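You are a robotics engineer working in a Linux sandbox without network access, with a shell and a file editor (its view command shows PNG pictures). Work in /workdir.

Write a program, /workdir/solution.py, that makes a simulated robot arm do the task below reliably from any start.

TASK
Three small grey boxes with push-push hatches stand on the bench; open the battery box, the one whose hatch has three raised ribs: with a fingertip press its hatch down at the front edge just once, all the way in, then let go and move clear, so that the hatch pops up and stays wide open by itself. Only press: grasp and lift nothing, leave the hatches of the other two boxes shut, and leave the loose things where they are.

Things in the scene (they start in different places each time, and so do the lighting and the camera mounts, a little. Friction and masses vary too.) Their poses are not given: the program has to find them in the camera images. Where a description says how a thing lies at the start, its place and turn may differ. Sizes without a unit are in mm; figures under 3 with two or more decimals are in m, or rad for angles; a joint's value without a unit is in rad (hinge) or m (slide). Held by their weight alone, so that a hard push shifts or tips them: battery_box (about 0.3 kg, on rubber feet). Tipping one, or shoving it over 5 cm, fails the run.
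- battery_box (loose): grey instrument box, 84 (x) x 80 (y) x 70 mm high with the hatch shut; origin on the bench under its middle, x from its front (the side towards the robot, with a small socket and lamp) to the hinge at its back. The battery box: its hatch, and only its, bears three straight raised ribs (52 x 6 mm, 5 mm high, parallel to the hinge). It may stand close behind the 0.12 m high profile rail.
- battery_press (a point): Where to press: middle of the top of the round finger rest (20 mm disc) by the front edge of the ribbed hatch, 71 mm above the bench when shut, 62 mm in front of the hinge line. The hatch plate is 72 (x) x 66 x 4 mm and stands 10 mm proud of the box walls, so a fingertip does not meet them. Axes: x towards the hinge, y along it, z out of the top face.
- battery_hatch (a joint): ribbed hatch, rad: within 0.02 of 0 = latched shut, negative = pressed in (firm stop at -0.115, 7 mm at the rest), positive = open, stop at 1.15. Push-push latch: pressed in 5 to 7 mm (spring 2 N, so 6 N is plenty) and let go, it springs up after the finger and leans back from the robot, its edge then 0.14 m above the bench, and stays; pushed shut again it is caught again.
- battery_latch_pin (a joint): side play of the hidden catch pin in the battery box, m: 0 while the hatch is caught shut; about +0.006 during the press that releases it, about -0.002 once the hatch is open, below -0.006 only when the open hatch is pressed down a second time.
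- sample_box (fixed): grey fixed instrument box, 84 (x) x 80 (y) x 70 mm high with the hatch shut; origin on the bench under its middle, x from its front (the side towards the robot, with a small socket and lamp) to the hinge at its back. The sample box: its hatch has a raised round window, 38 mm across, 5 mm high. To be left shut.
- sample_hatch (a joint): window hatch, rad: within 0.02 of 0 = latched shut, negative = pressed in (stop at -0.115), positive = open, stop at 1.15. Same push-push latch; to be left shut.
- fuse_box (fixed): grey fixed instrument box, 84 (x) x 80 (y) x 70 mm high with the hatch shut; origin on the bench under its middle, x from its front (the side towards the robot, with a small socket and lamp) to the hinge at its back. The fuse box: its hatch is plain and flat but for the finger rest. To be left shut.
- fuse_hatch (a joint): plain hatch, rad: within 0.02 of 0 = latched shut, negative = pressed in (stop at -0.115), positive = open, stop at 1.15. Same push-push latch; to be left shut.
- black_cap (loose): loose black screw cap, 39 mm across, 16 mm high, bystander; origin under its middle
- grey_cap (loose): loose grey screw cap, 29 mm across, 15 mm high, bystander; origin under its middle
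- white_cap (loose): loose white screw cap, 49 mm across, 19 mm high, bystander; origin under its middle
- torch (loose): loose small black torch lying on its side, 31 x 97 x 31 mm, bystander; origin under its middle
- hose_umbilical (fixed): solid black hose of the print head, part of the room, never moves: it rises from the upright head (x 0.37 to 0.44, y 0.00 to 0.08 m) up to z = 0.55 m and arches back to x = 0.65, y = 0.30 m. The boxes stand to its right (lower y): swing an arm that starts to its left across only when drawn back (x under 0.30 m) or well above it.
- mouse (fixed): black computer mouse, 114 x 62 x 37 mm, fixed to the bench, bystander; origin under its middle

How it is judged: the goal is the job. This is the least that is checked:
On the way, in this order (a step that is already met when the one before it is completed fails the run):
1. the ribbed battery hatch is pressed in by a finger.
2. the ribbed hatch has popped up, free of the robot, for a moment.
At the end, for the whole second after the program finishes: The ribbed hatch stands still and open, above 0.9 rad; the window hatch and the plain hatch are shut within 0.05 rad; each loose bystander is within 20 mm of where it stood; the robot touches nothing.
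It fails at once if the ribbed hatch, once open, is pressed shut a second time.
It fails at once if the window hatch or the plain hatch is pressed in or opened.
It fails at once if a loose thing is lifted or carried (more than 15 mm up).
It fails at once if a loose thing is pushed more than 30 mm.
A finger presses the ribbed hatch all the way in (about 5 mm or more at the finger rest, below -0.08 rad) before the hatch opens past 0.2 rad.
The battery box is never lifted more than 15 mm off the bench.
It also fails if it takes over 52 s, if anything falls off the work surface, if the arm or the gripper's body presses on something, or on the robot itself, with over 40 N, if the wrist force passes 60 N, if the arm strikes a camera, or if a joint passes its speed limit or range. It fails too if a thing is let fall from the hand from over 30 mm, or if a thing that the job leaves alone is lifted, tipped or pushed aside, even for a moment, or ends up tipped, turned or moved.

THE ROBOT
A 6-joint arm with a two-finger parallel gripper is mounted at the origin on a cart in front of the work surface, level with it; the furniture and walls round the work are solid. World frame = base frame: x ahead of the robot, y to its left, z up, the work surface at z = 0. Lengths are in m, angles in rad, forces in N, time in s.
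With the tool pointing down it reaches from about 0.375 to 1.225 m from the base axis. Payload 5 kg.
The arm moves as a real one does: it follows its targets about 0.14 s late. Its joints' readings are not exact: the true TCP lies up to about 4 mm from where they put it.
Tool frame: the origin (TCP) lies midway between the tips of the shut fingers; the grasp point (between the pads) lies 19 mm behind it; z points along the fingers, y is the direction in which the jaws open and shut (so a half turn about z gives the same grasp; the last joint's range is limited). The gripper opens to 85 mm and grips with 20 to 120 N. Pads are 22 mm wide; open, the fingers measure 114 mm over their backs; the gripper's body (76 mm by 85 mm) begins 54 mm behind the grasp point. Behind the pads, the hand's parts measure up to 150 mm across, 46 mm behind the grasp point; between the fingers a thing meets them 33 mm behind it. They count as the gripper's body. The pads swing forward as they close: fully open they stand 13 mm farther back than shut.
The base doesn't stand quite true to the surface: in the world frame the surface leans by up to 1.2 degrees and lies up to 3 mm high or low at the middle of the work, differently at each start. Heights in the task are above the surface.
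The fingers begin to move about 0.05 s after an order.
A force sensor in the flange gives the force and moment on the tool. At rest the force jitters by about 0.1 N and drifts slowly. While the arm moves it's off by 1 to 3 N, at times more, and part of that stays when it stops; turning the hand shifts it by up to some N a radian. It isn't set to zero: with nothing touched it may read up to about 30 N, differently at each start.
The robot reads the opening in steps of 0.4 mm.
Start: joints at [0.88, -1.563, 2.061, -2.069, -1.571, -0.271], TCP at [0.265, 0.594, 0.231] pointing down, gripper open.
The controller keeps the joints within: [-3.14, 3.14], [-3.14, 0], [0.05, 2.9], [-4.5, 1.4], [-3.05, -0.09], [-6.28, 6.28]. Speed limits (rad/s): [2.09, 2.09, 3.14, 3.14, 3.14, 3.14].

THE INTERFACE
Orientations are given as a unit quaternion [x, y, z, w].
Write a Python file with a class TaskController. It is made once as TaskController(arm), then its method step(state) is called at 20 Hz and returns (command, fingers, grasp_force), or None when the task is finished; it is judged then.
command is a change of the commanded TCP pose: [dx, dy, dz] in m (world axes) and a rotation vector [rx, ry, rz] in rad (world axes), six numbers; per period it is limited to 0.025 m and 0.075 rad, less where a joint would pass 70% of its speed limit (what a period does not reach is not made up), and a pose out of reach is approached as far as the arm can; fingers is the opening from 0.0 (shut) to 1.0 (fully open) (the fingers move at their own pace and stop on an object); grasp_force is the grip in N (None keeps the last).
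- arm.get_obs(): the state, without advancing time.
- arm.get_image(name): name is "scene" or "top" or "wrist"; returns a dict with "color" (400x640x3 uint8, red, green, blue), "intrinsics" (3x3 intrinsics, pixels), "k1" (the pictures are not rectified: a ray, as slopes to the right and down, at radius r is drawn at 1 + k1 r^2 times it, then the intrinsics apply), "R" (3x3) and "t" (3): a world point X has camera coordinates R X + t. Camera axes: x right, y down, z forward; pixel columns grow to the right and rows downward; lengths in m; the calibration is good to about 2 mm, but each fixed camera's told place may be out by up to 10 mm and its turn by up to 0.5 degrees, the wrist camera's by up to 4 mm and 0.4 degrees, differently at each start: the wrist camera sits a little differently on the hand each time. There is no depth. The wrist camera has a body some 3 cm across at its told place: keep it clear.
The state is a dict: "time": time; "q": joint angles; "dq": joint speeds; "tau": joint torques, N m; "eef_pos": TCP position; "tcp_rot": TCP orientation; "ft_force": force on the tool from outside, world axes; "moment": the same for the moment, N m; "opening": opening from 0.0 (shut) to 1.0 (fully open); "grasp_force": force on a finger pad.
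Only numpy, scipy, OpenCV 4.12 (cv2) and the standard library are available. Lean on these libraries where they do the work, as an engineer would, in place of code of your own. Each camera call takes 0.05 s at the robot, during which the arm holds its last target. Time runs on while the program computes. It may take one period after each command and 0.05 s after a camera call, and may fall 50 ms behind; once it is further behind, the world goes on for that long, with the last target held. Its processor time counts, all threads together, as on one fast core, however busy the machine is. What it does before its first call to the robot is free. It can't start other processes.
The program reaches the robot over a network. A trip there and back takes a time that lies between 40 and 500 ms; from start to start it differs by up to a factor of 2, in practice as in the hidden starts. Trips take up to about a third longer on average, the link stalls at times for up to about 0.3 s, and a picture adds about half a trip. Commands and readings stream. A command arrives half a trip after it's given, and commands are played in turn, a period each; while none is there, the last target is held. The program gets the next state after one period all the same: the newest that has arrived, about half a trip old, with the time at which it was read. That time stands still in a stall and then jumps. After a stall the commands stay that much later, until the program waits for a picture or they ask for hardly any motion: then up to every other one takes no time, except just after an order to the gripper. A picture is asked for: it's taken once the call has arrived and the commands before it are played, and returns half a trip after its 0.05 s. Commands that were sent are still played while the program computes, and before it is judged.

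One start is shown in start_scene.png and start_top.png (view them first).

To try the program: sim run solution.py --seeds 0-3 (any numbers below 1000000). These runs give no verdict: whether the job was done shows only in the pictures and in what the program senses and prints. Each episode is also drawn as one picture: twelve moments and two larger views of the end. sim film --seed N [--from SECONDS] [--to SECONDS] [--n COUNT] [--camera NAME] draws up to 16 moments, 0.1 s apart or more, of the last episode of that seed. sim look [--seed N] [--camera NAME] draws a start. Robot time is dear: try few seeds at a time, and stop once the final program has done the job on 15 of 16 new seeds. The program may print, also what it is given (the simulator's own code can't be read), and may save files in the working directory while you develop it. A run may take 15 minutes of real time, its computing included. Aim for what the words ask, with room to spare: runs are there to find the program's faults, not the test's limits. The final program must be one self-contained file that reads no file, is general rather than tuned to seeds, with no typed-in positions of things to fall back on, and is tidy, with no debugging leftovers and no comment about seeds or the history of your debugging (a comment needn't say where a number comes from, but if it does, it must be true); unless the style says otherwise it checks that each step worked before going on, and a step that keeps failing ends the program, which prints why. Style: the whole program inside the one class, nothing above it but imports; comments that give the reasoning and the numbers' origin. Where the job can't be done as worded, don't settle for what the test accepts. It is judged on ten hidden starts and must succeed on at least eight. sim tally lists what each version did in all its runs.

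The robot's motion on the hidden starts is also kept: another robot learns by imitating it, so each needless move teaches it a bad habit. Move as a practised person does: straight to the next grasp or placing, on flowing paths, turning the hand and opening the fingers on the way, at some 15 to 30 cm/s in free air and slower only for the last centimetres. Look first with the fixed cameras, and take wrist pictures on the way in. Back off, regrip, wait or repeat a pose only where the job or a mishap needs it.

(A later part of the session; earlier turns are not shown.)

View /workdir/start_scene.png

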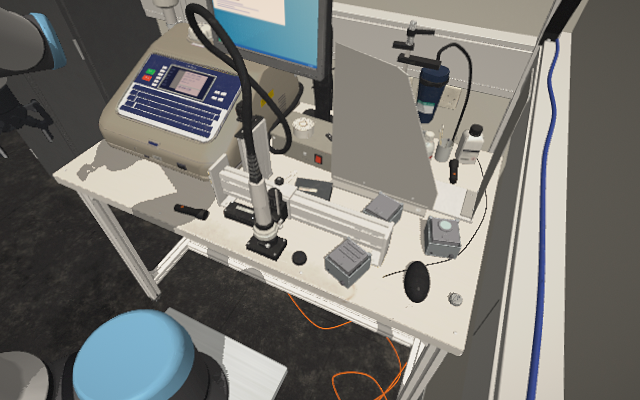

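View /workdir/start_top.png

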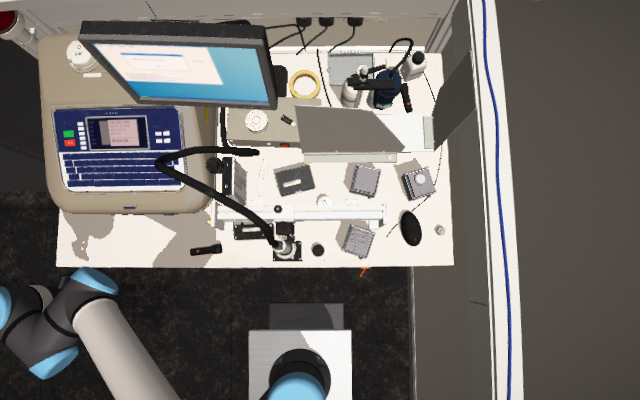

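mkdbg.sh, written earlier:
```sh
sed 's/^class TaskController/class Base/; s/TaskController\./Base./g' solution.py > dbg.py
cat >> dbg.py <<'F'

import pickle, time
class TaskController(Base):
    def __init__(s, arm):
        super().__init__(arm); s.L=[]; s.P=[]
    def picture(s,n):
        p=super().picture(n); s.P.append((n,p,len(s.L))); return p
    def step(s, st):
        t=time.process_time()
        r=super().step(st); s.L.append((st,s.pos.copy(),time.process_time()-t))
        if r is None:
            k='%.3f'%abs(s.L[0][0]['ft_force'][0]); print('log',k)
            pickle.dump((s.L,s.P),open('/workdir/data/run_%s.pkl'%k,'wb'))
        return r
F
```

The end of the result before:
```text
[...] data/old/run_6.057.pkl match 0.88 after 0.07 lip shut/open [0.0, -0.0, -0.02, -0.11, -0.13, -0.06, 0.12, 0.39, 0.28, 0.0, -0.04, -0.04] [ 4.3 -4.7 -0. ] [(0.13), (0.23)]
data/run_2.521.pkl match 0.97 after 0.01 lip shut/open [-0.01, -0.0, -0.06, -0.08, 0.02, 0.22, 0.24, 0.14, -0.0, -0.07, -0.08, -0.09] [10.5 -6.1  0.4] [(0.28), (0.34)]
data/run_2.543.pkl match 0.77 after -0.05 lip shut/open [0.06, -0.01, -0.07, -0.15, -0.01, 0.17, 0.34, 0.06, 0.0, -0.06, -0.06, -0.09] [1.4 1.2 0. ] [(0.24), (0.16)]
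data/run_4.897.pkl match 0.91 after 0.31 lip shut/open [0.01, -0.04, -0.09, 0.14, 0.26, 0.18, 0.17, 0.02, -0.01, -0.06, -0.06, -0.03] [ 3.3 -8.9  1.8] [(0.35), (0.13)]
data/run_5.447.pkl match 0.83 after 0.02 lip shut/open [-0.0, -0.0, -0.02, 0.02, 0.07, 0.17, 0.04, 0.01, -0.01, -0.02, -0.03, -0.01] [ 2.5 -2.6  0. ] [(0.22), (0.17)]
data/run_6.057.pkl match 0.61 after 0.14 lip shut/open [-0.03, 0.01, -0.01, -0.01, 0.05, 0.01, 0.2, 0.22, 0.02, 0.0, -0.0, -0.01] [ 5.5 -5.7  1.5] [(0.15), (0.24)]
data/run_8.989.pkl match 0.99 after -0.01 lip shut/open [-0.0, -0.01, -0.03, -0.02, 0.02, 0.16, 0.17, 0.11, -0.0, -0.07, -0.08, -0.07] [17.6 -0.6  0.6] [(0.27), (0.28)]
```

```bash
cd /workdir; sed 's/^class TaskController/class Base/' solution.py > rec.py; cat >> rec.py <<'E'

class TaskController(Base):
    n=0
    def survey(s):
        c=super().survey(); return [c[1],c[0],c[2]]
    def feel_down(s,rest):
        s.n+=1
        if s.n>1: return (yield from super().feel_down(rest))
E
sim run rec.py --seeds 20; cat solution.py
```

```text
seed 20: ran (12.17 s)
  peaks (forces smoothed over 0.04 s; joint_speed as a share of its limit): {'wrist_N': 15.16, 'joint_speed': 0.56}
  printed:
    No ribs at x 0.416, y -0.063 (match 0.27).
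    Ribbed hatch at x 0.596, y -0.168 (match 0.86).
    The hatch is still shut.
    Pressed to the stop with 9.9 N, 5.8 mm in.
    The battery hatch stands open.
seed 20 drawn, picture: /workdir/pics/film_34_20.png
1 run
import cv2
import numpy as np
from scipy.interpolate import BSpline
from scipy.spatial.transform import Rotation, Slerp


class TaskController:
    """Opens the ribbed push-push hatch with one press of the shut fingertips.

    The top camera finds the boxes and the scene camera tells which has ribs.
    The arm swings over drawn back, refines the place with one wrist picture on
    the way down, presses by feel, lifts clear and looks that the hatch is up.

    A hatch pose is (x, y, yaw): the middle of the finger rest, and the
    direction from there to the hinge.
    """

    DT = 0.05            # s, control period
    SPEED = 0.28         # m/s in free air; keeps every joint under the 70 % cap
    ACCEL = 0.6          # m/s^2
    LOOK_SPEED = 0.08    # m/s at a wrist picture, so its short hold is no jolt
    FEEL_SPEED = 0.015   # m/s while feeling for the hatch
    CREEP_SPEED = 0.003  # m/s against the stop, which is stiff (about 7 N/mm)

    REST_Z = 0.071       # height of the finger rest (task sheet)
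    Z_DOUBT = 0.012      # bench lean and offset plus TCP error (task sheet)
    LOOK_Z = 0.25        # from this height the fingers do not hide the ribs
    RIBS_SEEN = 0.45     # rib match (1 = perfect) that counts as three ribs

    # Pointing down, square to the bench, with the camera on the robot's side:
    # the hand's thin side then faces the rail in front of the rear boxes, and
    # the camera is away from the upright sheet behind them.
    UPRIGHT = Rotation.from_euler("y", np.pi)

    class Failure(Exception):
        """A step did not work; the text says why."""

    def __init__(self, arm):
        cv2.setNumThreads(1)  # all threads are charged, so more gain nothing
        self.arm = arm
        self.state = None
        self.pos = self.rot = None  # the commanded TCP pose
        self.script = self.run()

    def step(self, state):
        self.state = state
        try:
            return next(self.script, None)
        except self.Failure as why:
            print(f"Stopped: {why}.")
            return None

    # ------------------------------------------------------------- the job

    def run(self):
        self.pos = np.array(self.state["eef_pos"])
        self.rot = Rotation.from_quat(self.state["tcp_rot"])
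        match, hatch = yield from self.go_to_ribbed_hatch(self.survey())
        for _ in range(2):
            yield from self.press(hatch)
            view = self.picture("wrist")
            # Pressing an open hatch would shut it, so a second press needs the
            # ribs lying where they lay, nearly as clear as before.
            match_now, hatch_now = self.match_ribs(view, hatch, reach=0.008)
            if match_now < max(self.RIBS_SEEN, 0.7 * match):
                break
            print("The hatch is still shut.")
            hatch = hatch_now
        else:
            raise self.Failure("the latch did not let go after two presses")
        # The hatch may still be rising in the first picture.
        if not (self.stands_open(view, hatch) or self.stands_open(self.picture("wrist"), hatch)):
            raise self.Failure("the hatch has left its seat but is not seen wide open")
        print("The battery hatch stands open.")

    def survey(self):
        """Hatch poses from the fixed cameras, the most clearly ribbed first."""
        for _ in range(2):
            top, scene = self.picture("top"), self.picture("scene")
            found = []
            for rough in self.find_boxes(top):
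                # The scene camera looks at the ribs' dark front faces; from
                # the top they hardly show. The two cameras are out
                # independently, so their mean is the better place.
                match, hatch = self.match_ribs(scene, rough, reach=0.032)
                found.append((match, (rough + hatch) / 2))
            found.sort(key=lambda item: -item[0])
            if found:
                return [hatch for _, hatch in found[:3]]
        raise self.Failure("the top camera shows no box")

    def go_to_ribbed_hatch(self, candidates):
        """Goes above the likeliest hatch; returns match and pose once ribs are seen."""
        # The hose stands at x > 0.37, y = 0 to 0.08 and is passed with
        # x < 0.30 (task sheet). The path turns in only well to its right.
        via = [(0.272, 0.30, 0.28), (0.272, 0.02, 0.30), (0.272, -0.15, 0.31)]
        for rough in candidates:
            look = self.look_point(rough)
            yield from self.move(via + [look + (0, 0, 0.06), look], self.UPRIGHT,
                                 v_end=self.LOOK_SPEED)
            via = []
            for _ in range(2):
                match, hatch = self.match_ribs(self.picture("wrist"), rough, reach=0.035)
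                if match >= self.RIBS_SEEN:
                    print(f"Ribbed hatch at x {hatch[0]:.3f}, y {hatch[1]:.3f} (match {match:.2f}).")
                    return match, hatch
            print(f"No ribs at x {rough[0]:.3f}, y {rough[1]:.3f} (match {match:.2f}).")
        raise self.Failure("the wrist camera found ribs on no hatch")

    def look_point(self, hatch):
        """Above the hatch, as far as the upright hand can go sideways.

        The hose is on the left. On the right is the wall trunking, its face at
        y = -0.46 from z = 0.20 to about 0.35 (measured in pictures).
        """
        return np.array([hatch[0], np.clip(hatch[1], -0.35, -0.16), self.LOOK_Z])

    def press_turn(self, hatch):
        """The hand's turn for the press: leaned sideways only as far as needed.

        The wrist, 0.29 up the hand, has to stay between hose and trunking; the
        further out the arm, the further the forearm's end sticks out to the
        right. The lean away from the hose is capped so that the low side of
        the gripper's body stays above the rail.
        """
        x, y, _ = hatch
        right = np.interp(x, (0.40, 0.60), (-0.31, -0.28))
        lean = min((y - np.clip(y, right, -0.16)) / 0.29, 0.2)
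        return Rotation.from_euler("x", lean) * self.UPRIGHT

    def press(self, hatch):
        """Comes down, presses to the stop and lifts clear."""
        if self.state["opening"] > 0.05:
            raise self.Failure("the fingers did not shut")
        rest = np.array([hatch[0], hatch[1], self.REST_Z])
        look, rot = self.look_point(hatch), self.press_turn(hatch)
        high, low = look - (0, 0, 0.08), rest + rot.apply([0, 0, -0.05])
        yield from self.move([high, low, rest + (0, 0, self.Z_DOUBT + 0.002)], rot,
                             v_start=self.LOOK_SPEED, v_end=self.FEEL_SPEED)
        fault = yield from self.feel_down(rest)
        # Back the same way. The hatch swings up and away behind the rising
        # fingertip; its edge ends at z = 0.14, well below the look point.
        yield from self.move([rest + (0, 0, 0.01), low, high, look], self.UPRIGHT,
                             v_start=0.03, guarded=False)
        if fault:
            raise self.Failure(fault)

    def feel_down(self, rest):
        """Presses straight down to the stop; returns a text if that failed.

        The 2 N spring shows as a step in the force, and the stop comes 6 to
        7 mm lower. Knowing that, the finger can ease on to the stop although
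        the readings trail the commands by some 0.3 s.
        """
        highest, lowest = rest[2] + self.Z_DOUBT, rest[2] - self.Z_DOUBT - 0.010
        forces, stamp, zero, touch = [], None, None, None
        for _ in range(int(10 / self.DT)):
            tcp = self.state["eef_pos"]
            # Only fresh readings at the slow speed count: braking shifts them.
            if self.state["time"] != stamp and tcp[2] < highest + 0.003:
                stamp = self.state["time"]
                forces.append(self.state["ft_force"][2])
                if len(forces) > 6 and tcp[2] < highest:
                    if np.hypot(*(tcp - rest)[:2]) > 0.005:
                        return "the finger did not arrive over the finger rest"
                    if touch is None:
                        zero = np.median(forces[:-3][-12:])
                        if np.median(forces[-3:]) - zero > 1.2:
                            touch = tcp[2] + self.FEEL_SPEED * self.DT  # a reading ago
                    # 4.5 N is over twice the spring, so this is the stop. The
                    # commands still under way add a few N more.
                    if min(forces[-2:]) - zero > 4.5:
                        depth = "" if touch is None else f", {1000 * (touch - tcp[2]):.1f} mm in"
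                        print(f"Pressed to the stop with {forces[-1] - zero:.1f} N{depth}.")
                        return None
            if tcp[2] < lowest:
                break
            near_stop = touch is not None and self.pos[2] < touch - 0.0065
            z = self.pos[2] - (self.CREEP_SPEED if near_stop else self.FEEL_SPEED) * self.DT
            # Never more than 5 mm past what is known to be free: commands
            # that pile up in a stalled link must not ram the stop.
            z = min(self.pos[2], max(z, min(tcp[2], highest) - 0.005))
            yield self.command(np.array([rest[0], rest[1], z]), self.rot)
        return "the finger met no firm stop where the hatch should be"

    # -------------------------------------------------------------- motion

    def command(self, pos, rot):
        """One period's order to go to this pose, with the fingers shut."""
        change = np.r_[pos - self.pos, (rot * self.rot.inv()).as_rotvec()]
        self.pos, self.rot = pos, rot
        return change, 0.0, 40.0

    def move(self, points, rot, v_start=0.0, v_end=0.0, guarded=True):
        """Flows along the B-spline of these control points, turning evenly.

        The curve stays inside the hull of the points and ends on the last.
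        """
        points = np.vstack([self.pos, points])
        k = min(3, len(points) - 1)
        knots = np.r_[[0] * k, np.linspace(0, 1, len(points) - k + 1), [1] * k]
        curve = BSpline(knots, points, k)(np.linspace(0, 1, 300))
        arc = np.r_[0, np.cumsum(np.linalg.norm(np.diff(curve, axis=0), axis=1))]
        turn = Slerp([0, arc[-1]], Rotation.concatenate([self.rot, rot]))
        free = np.array(self.state["ft_force"])
        s, v = 0.0, v_start
        while s < arc[-1]:
            # 20 N is well above the sensor's wander while the arm moves.
            if guarded and np.linalg.norm(self.state["ft_force"] - free) > 20:
                raise self.Failure("the hand ran into something")
            brake = np.sqrt(v_end ** 2 + 1.5 * self.ACCEL * (arc[-1] - s))
            v = min(self.SPEED, v + self.ACCEL * self.DT, brake)
            s = min(arc[-1], s + v * self.DT)
            yield self.command(np.array([np.interp(s, arc, c) for c in curve.T]), turn(s))

    # -------------------------------------------------------------- vision

    def picture(self, name):
        """A picture with its log brightness, in which contrast ignores light level."""
        view = dict(self.arm.get_image(name))
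        grey = cv2.cvtColor(view["color"], cv2.COLOR_RGB2GRAY)
        view["log"] = np.log(grey.astype(np.float32) + 10)
        return view

    @staticmethod
    def plan_view(view, pose, z, rows, cols, cell):
        """The level plane at height z, resampled round pose = (x, y, yaw).

        Rows run along yaw and columns across it, each this many cells to
        either side. Returns the log brightness and each cell's world x and y.
        """
        x, y, yaw = pose
        a = np.arange(-rows, rows + 1, dtype=np.float32)[:, None] * cell
        b = np.arange(-cols, cols + 1, dtype=np.float32)[None, :] * cell
        cos, sin = float(np.cos(yaw)), float(np.sin(yaw))
        X, Y = float(x) + a * cos - b * sin, float(y) + a * sin + b * cos
        right, down, ahead = (r[0] * X + r[1] * Y + (r[2] * float(z) + t)
                              for r, t in zip(view["R"].tolist(), view["t"].tolist()))
        u, v = right / ahead, down / ahead
        gain = 1 + float(view["k1"]) * (u * u + v * v)
        (fx, _, cx), (_, fy, cy), _ = view["intrinsics"].tolist()
        plan = cv2.remap(view["log"], fx * gain * u + cx, fy * gain * v + cy,
                         cv2.INTER_LINEAR, borderMode=cv2.BORDER_REPLICATE)
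        return plan, X, Y

    @staticmethod
    def at(image, rows, cols=0):
        """At each cell, the value found this many rows and columns further on."""
        return np.roll(image, (-rows, -cols), (0, 1))

    def find_boxes(self, top):
        """Rough hatch poses: box-sized squares darker than the bench all round."""
        at, layers = self.at, []
        for yaw in np.radians(np.arange(-40, 41, 4)):  # the fronts face the robot
            # The bench to the right of the hose, at the height of the box
            # walls, in 3 mm cells: a box reaches 14 cells from its middle.
            plan, X, Y = self.plan_view(top, (0.52, -0.25, yaw), 0.06, 100, 100, 0.003)
            across, along = cv2.blur(plan, (23, 1)), cv2.blur(plan, (1, 23))
            rise_x, rise_y = at(across, 1) - at(across, -1), at(along, 0, 1) - at(along, 0, -1)
            sides = []
            for sign in (1, -1):
                for rise, slack, offset in ((rise_x, (3, 1), (14 * sign, 0)),
                                            (rise_y, (1, 3), (0, 14 * sign))):
                    edge = np.tanh(np.maximum(sign * rise, 0) / 0.3)
                    sides.append(at(cv2.dilate(edge, np.ones(slack)), *offset))
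            # All four sides must show, round a fairly even middle.
            mean = cv2.blur(plan, (17, 17))
            spread = np.sqrt(np.maximum(cv2.blur(plan * plan, (17, 17)) - mean * mean, 0))
            score = np.mean(sides, 0) + np.min(sides, 0) - 2 * spread
            # Boxes score about 1 to 1.7, bare bench under 0.9. A box fits only
            # between the bench's edges, the hose and the upright sheet.
            keep = (score > 0.6) & (abs(X - 0.52) < 0.15) & (abs(Y + 0.25) < 0.20)
            layers.append(np.c_[score[keep], X[keep], Y[keep], np.full(keep.sum(), yaw)])
        hits, poses = np.vstack(layers), []
        while len(hits) and len(poses) < 5:  # the mouse passes for a box too
            _, x, y, yaw = hits[hits[:, 0].argmax()]
            # The finger rest lies some 22 mm in front of the dark square's middle.
            poses.append(np.array([x - 0.022 * np.cos(yaw), y - 0.022 * np.sin(yaw), yaw]))
            hits = hits[np.hypot(hits[:, 1] - x, hits[:, 2] - y) > 0.07]
        return poses

    def match_ribs(self, view, rough, reach):
        """How well three ribs show within reach of a rough pose, and the pose.

        Seen from the front, the ribs' faces are dark lines 52 mm long, 20, 35
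        and 50 mm behind the middle of the finger rest (measured in wrist
        pictures). They still show in the arm's shadow, where the outline of
        the hatch fades, so a faint line counts nearly as much as a strong one.
        """
        at, layers = self.at, []
        for yaw in rough[2] + np.radians(np.arange(-9, 10, 3)):
            plan, X, Y = self.plan_view(view, (*rough[:2], yaw), 0.070, 94, 72, 0.001)
            smooth = cv2.blur(plan, (11, 1))
            # Darker than both neighbours: a shadow's border is no line.
            dip = np.minimum(at(smooth, 4), at(smooth, -5)) - smooth
            line = cv2.blur(np.tanh(np.maximum(dip, 0) / 0.03), (51, 1))
            ribs = [at(line, mm) for mm in (20, 35, 50)]
            # The plate is plain in front of the ribs; this also keeps the
            # match from slipping back by one rib.
            plain = np.max([at(line, mm) for mm in (5, 9, 13)], 0)
            match = (np.mean(ribs, 0) + np.min(ribs, 0)) / 2 - plain
            # The ribs' ends are weak marks; the plate's sides, 66 mm apart,
            # help to centre the pose.
            smooth = cv2.blur(plan, (1, 11))
            edge = cv2.blur(np.tanh(abs(at(smooth, 0, 1) - at(smooth, 0, -1)) / 0.08), (1, 61))
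            fit = np.mean(ribs, 0) + 0.2 * (at(edge, 22, 33) + at(edge, 22, -33))
            near = np.hypot(X - rough[0], Y - rough[1]) < reach
            layers.append(np.c_[match[near], fit[near], X[near], Y[near], np.full(near.sum(), yaw)])
        tried = np.vstack(layers)
        match, _, x, y, _ = tried[tried[:, 0].argmax()]
        # Saturated lines give a flat peak: take the middle of it.
        tried = tried[np.hypot(tried[:, 2] - x, tried[:, 3] - y) < 0.010]
        return match, tried[tried[:, 1] > tried[:, 1].max() - 0.04, 2:].mean(0)

    def stands_open(self, view, hatch):
        """Whether the hatch's front lip shows where a wide open one has it.

        The lip's lower edge lies 73 mm from the hinge and 12 mm under it
        (measured in wrist pictures). It is a straight step in brightness, up or
        down as the shadows fall, with the even face of the lip behind it.
        """
        x, y, yaw = hatch
        for angle in np.arange(1.05, 1.23, 0.025):  # round the stop at 1.15
            back = 0.062 - 0.073 * np.cos(angle) - 0.012 * np.sin(angle)
            z = 0.068 + 0.073 * np.sin(angle) - 0.012 * np.cos(angle)
            lip = (x + back * np.cos(yaw), y + back * np.sin(yaw), yaw)
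            plan, _, _ = self.plan_view(view, lip, z, 8, 30, 0.001)
            step, unevenness = abs(plan[10] - plan[6]), plan[10:].std(0)
            if np.median(step - unevenness) > 0.03:
                return True
        return False
```

```bash
cd /workdir; sim look --seed 20 --camera top
```

View /workdir/pics/film_34_20.png

```text
picture: /workdir/pics/look_6.png
```

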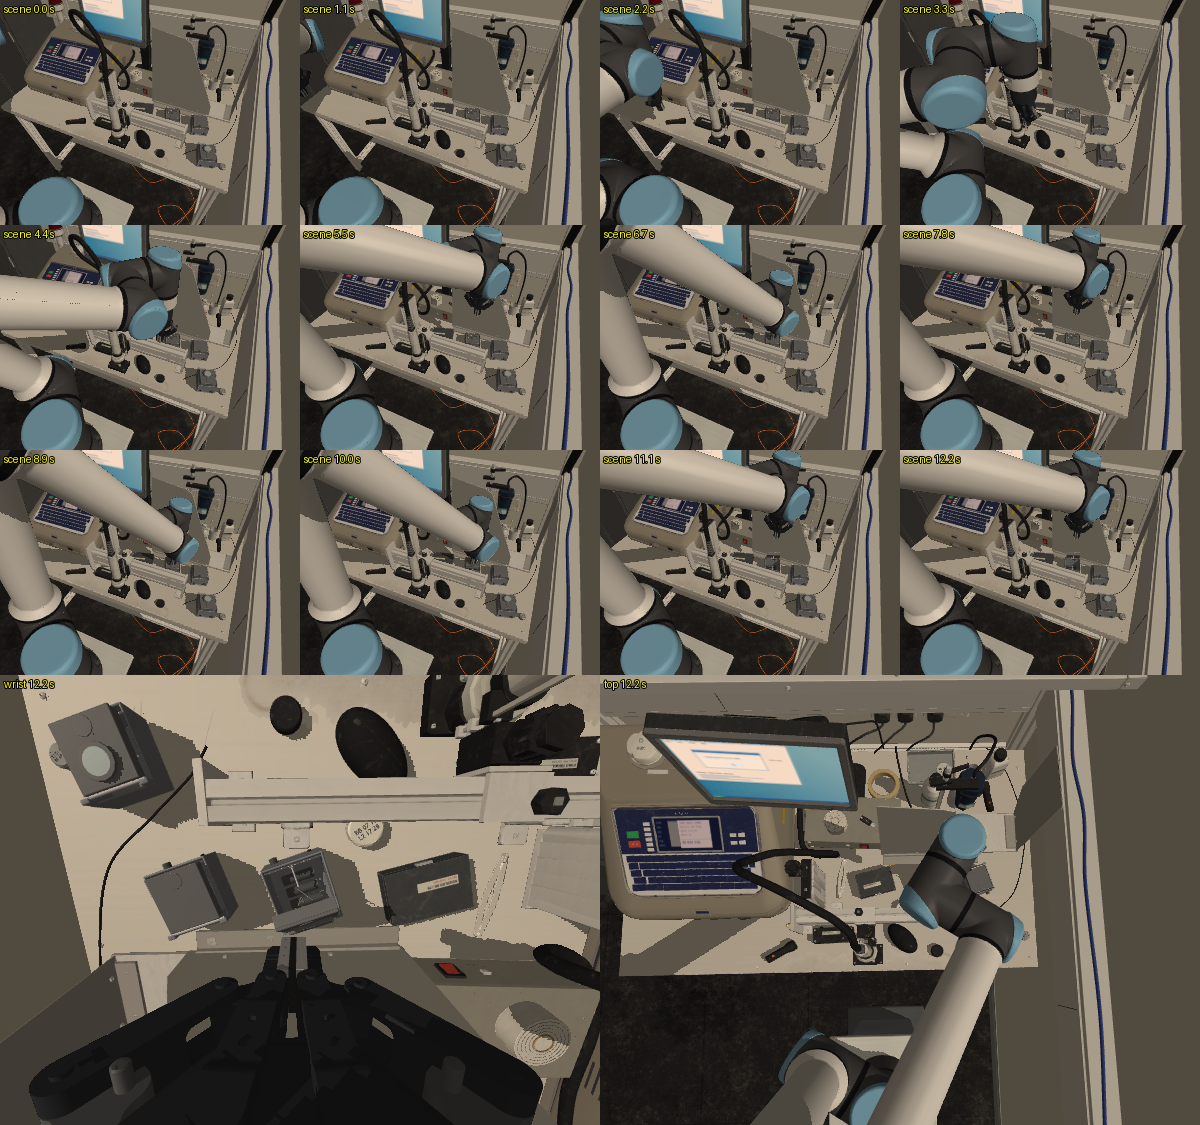

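```bash
cd /workdir; sed -i 's/# bench lean and offset plus TCP error (task sheet)/# bench offset 3 mm + its lean some 5 mm + TCP error 4 mm/' solution.py; sim run solution.py --seeds 1000-1007
```

```text
seed 1000: ran (9.94 s)
  peaks (forces smoothed over 0.04 s; joint_speed as a share of its limit): {'wrist_N': 8.64, 'joint_speed': 0.55}
  printed:
    Ribbed hatch at x 0.580, y -0.319 (match 0.94).
    Pressed to the stop with 6.1 N, 6.8 mm in.
    The battery hatch stands open.
seed 1001: ran (9.48 s)
  peaks (forces smoothed over 0.04 s; joint_speed as a share of its limit): {'wrist_N': 16.03, 'joint_speed': 0.55}
  printed:
    Ribbed hatch at x 0.417, y -0.163 (match 0.92).
    Pressed to the stop with 11.0 N, 6.7 mm in.
    The battery hatch stands open.
seed 1002: ran (9.55 s, 0.05 s of it while the program computed)
  peaks (forces smoothed over 0.04 s; joint_speed as a share of its limit): {'wrist_N': 14.8, 'joint_speed': 0.55}
  printed:
    Ribbed hatch at x 0.598, y -0.160 (match 0.99).
    Pressed to the stop with 10.0 N, 6.8 mm in.
    The battery hatch stands open.
seed 1003: ran (9.62 s, 0.07 s of it while the program computed)
  peaks (forces smoothed over 0.04 s; joint_speed as a share of its limit): {'wrist_N': 10.76, 'joint_speed': 0.55}
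  printed:
    Ribbed hatch at x 0.584, y -0.165 (match 0.81).
    Pressed to the stop with 8.1 N, 6.5 mm in.
    The battery hatch stands open.
seed 1004: ran (10.08 s, 0.06 s of it while the program computed)
  peaks (forces smoothed over 0.04 s; joint_speed as a share of its limit): {'wrist_N': 12.71, 'joint_speed': 0.55}
  printed:
    Ribbed hatch at x 0.584, y -0.169 (match 0.95).
    Pressed to the stop with 8.3 N, 6.4 mm in.
    The battery hatch stands open.
seed 1005: ran (10.12 s)
  peaks (forces smoothed over 0.04 s; joint_speed as a share of its limit): {'wrist_N': 7.38, 'joint_speed': 0.55}
  printed:
    Ribbed hatch at x 0.580, y -0.257 (match 0.85).
    Pressed to the stop with 6.0 N, 7.1 mm in.
    The battery hatch stands open.
seed 1006: ran (10.1 s)
  peaks (forces smoothed over 0.04 s; joint_speed as a share of its limit): {'wrist_N': 11.19, 'joint_speed': 0.55}
  printed:
    Ribbed hatch at x 0.412, y -0.404 (match 0.91).
    Pressed to the stop with 8.3 N, 6.6 mm in.
    The battery hatch stands open.
seed 1007: ran (9.35 s)
  peaks (forces smoothed over 0.04 s; joint_speed as a share of its limit): {'wrist_N': 6.76, 'joint_speed': 0.57}
  printed:
    Ribbed hatch at x 0.398, y -0.150 (match 0.85).
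    Pressed to the stop with 5.8 N, 7.5 mm in.
    The battery hatch stands open.
seed 1000 drawn, picture: /workdir/pics/film_42_1000.png
seed 1001 drawn, picture: /workdir/pics/film_42_1001.png
seed 1002 drawn, picture: /workdir/pics/film_42_1002.png
seed 1003 drawn, picture: /workdir/pics/film_42_1003.png
seed 1004 drawn, picture: /workdir/pics/film_42_1004.png
seed 1005 drawn, picture: /workdir/pics/film_42_1005.png
seed 1006 drawn, picture: /workdir/pics/film_42_1006.png
seed 1007 drawn, picture: /workdir/pics/film_42_1007.png
8 run
```

```bash
cd /workdir; sim run solution.py --seeds 1008-1015 | grep -v drawn; python3 - <<'E'
import cv2,glob,numpy as np
ims=[]
for s in range(1000,1016):
    im=cv2.imread(glob.glob(f'pics/film_*_{s}.png')[0])[675:1025,60:540].copy();cv2.putText(im,str(s),(5,340),0,.7,(0,255,255),2);ims.append(im)
cv2.imwrite('a.png',np.vstack([np.hstack(ims[i:i+4]) for i in range(0,16,4)]))
E
sim film --seed 1006 --from 5.0 --to 9.0 --n 12 --camera wrist
```

View /workdir/a.png

```text
seed 1008: ran (9.77 s)
  peaks (forces smoothed over 0.04 s; joint_speed as a share of its limit): {'wrist_N': 8.2, 'joint_speed': 0.55}
  printed:
    Ribbed hatch at x 0.390, y -0.399 (match 0.90).
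    Pressed to the stop with 6.1 N, 6.9 mm in.
    The battery hatch stands open.
seed 1009: ran (9.75 s)
  peaks (forces smoothed over 0.04 s; joint_speed as a share of its limit): {'wrist_N': 9.81, 'joint_speed': 0.55}
  printed:
    Ribbed hatch at x 0.600, y -0.160 (match 0.97).
    Pressed to the stop with 6.6 N, 6.6 mm in.
    The battery hatch stands open.
seed 1010: ran (9.24 s, 0.07 s of it while the program computed)
  peaks (forces smoothed over 0.04 s; joint_speed as a share of its limit): {'wrist_N': 10.24, 'joint_speed': 0.56}
  printed:
    Ribbed hatch at x 0.401, y -0.177 (match 1.00).
    Pressed to the stop with 7.1 N, 6.9 mm in.
    The battery hatch stands open.
seed 1011: ran (10.04 s)
  peaks (forces smoothed over 0.04 s; joint_speed as a share of its limit): {'wrist_N': 10.92, 'joint_speed': 0.55}
  printed:
    Ribbed hatch at x 0.572, y -0.320 (match 0.95).
    Pressed to the stop with 6.5 N, 6.3 mm in.
    The battery hatch stands open.
seed 1012: ran (9.57 s)
  peaks (forces smoothed over 0.04 s; joint_speed as a share of its limit): {'wrist_N': 11.37, 'joint_speed': 0.55}
  printed:
    Ribbed hatch at x 0.592, y -0.342 (match 0.95).
    Pressed to the stop with 8.0 N, 7.0 mm in.
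    The battery hatch stands open.
seed 1013: ran (10.03 s)
  peaks (forces smoothed over 0.04 s; joint_speed as a share of its limit): {'wrist_N': 15.2, 'joint_speed': 0.55}
  printed:
    Ribbed hatch at x 0.580, y -0.170 (match 0.92).
    Pressed to the stop with 10.4 N, 6.3 mm in.
    The battery hatch stands open.
seed 1014: ran (9.92 s)
  peaks (forces smoothed over 0.04 s; joint_speed as a share of its limit): {'wrist_N': 8.21, 'joint_speed': 0.55}
  printed:
    Ribbed hatch at x 0.585, y -0.349 (match 0.77).
    Pressed to the stop with 6.2 N, 7.0 mm in.
    The battery hatch stands open.
seed 1015: ran (10.29 s)
  peaks (forces smoothed over 0.04 s; joint_speed as a share of its limit): {'wrist_N': 8.69, 'joint_speed': 0.55}
  printed:
    Ribbed hatch at x 0.378, y -0.359 (match 0.86).
    Pressed to the stop with 6.2 N, 7.2 mm in.
    The battery hatch stands open.
8 run
picture: /workdir/pics/part_1_1006.png
```

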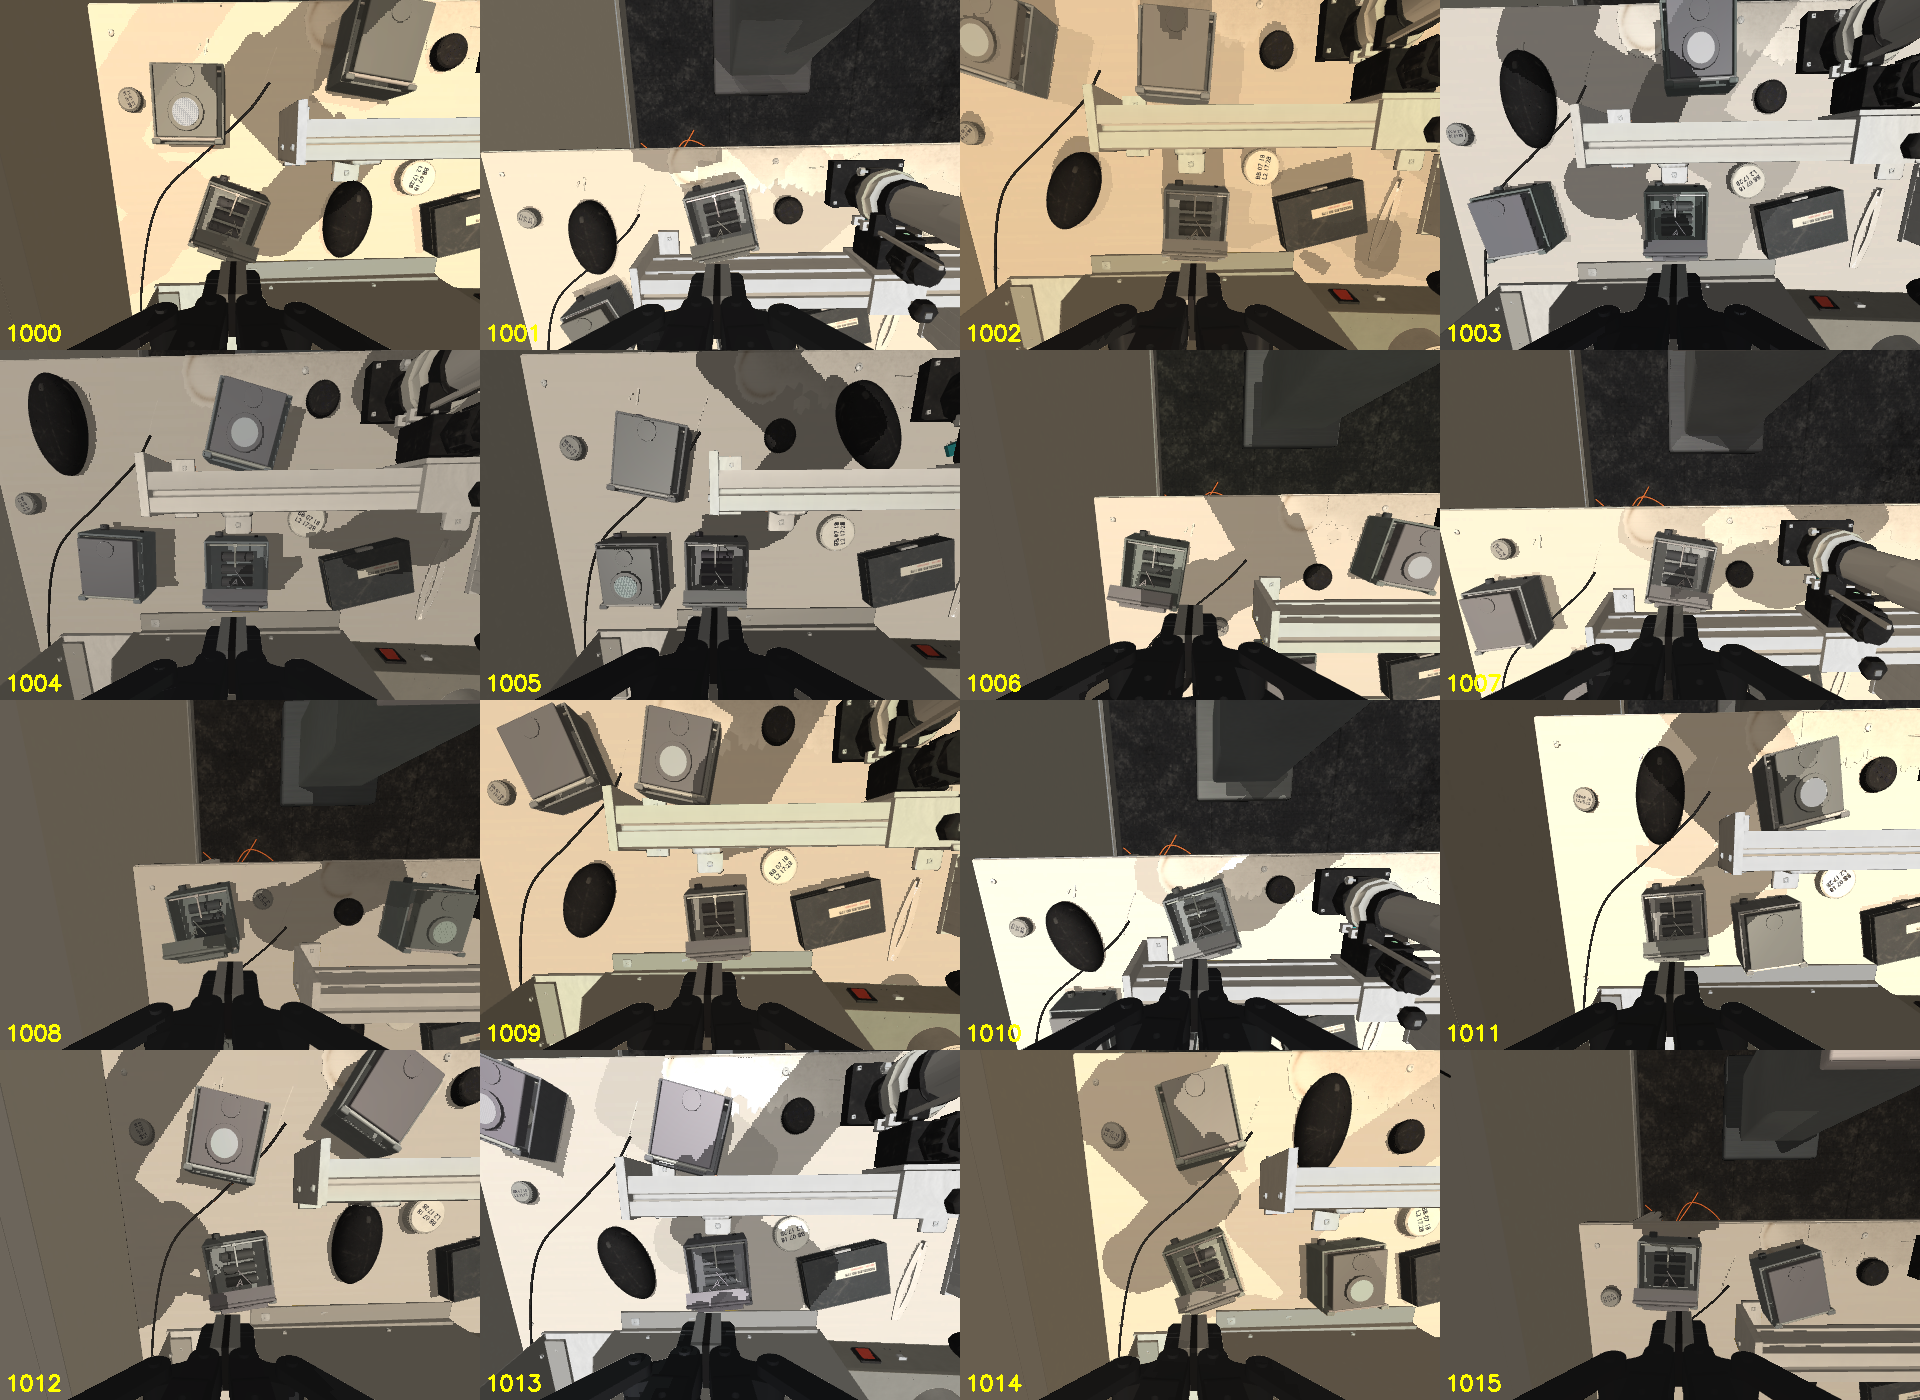

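View /workdir/pics/part_1_1006.png

```bash
cd /workdir; sim tally; mkdir -p dev; mv cap.py exp.py dbg.py rec.py s2.py det*.py v*.py t?.py common.py mkdbg.sh a.png b.png o_*.png w?.png data dev/; rm -rf __pycache__; ls
```

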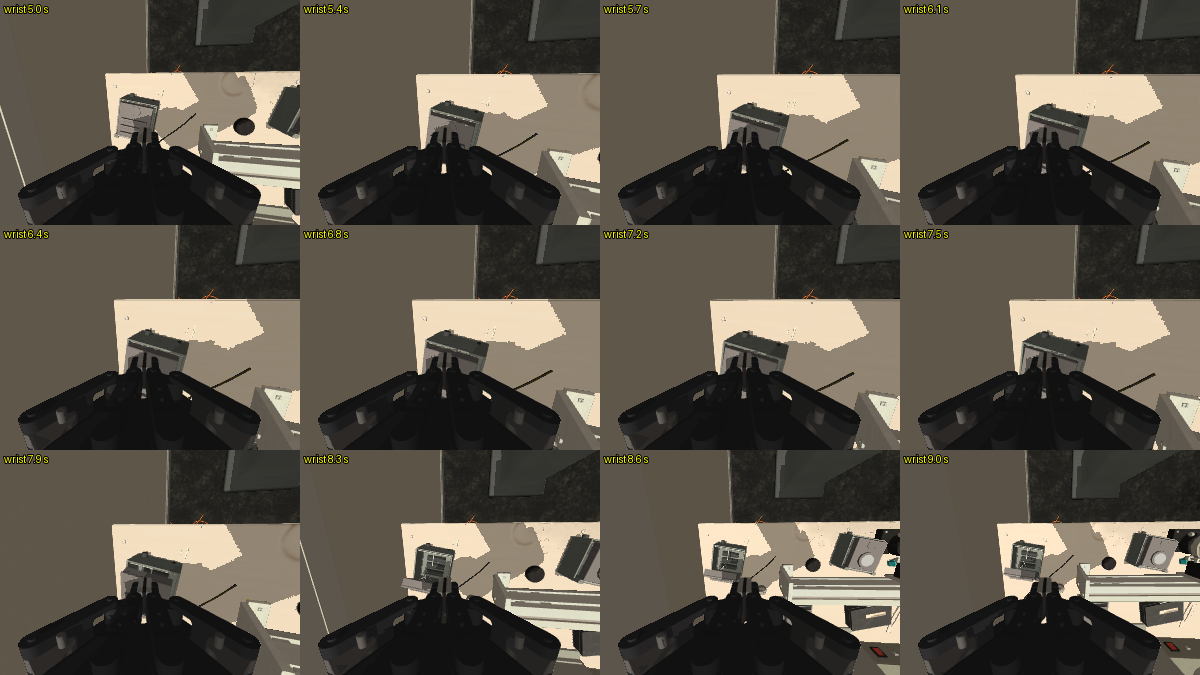

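```text
version 1, cap.py: 16 runs, on seeds 0-15; peak wrist force 0 N, highest fall 0 mm, largest shift of a thing to be left alone 0 mm
version 2, exp.py: 1 runs, on seeds 2; peak wrist force 2 N, highest fall 0 mm, largest shift of a thing to be left alone 0 mm
version 3, dbg.py: 4 runs, on seeds 0-3; peak wrist force 41 N, highest fall 0 mm, largest shift of a thing to be left alone 0 mm
version 4, dbg.py: 6 runs, on seeds 0,4-8; peak wrist force 12 N, highest fall 0 mm, largest shift of a thing to be left alone 0 mm
version 5, dbg.py: 6 runs, on seeds 0,3,5,11-12,15; peak wrist force 20 N, highest fall 0 mm, largest shift of a thing to be left alone 0 mm
version 6, rec.py: 1 runs, on seeds 20; peak wrist force 15 N, highest fall 0 mm, largest shift of a thing to be left alone 0 mm
version 7, solution.py as it stands: 16 runs, on seeds 1000-1015; peak wrist force 16 N, highest fall 0 mm, largest shift of a thing to be left alone 0 mm
dev
pics
solution.py
start_scene.png
start_top.png
```

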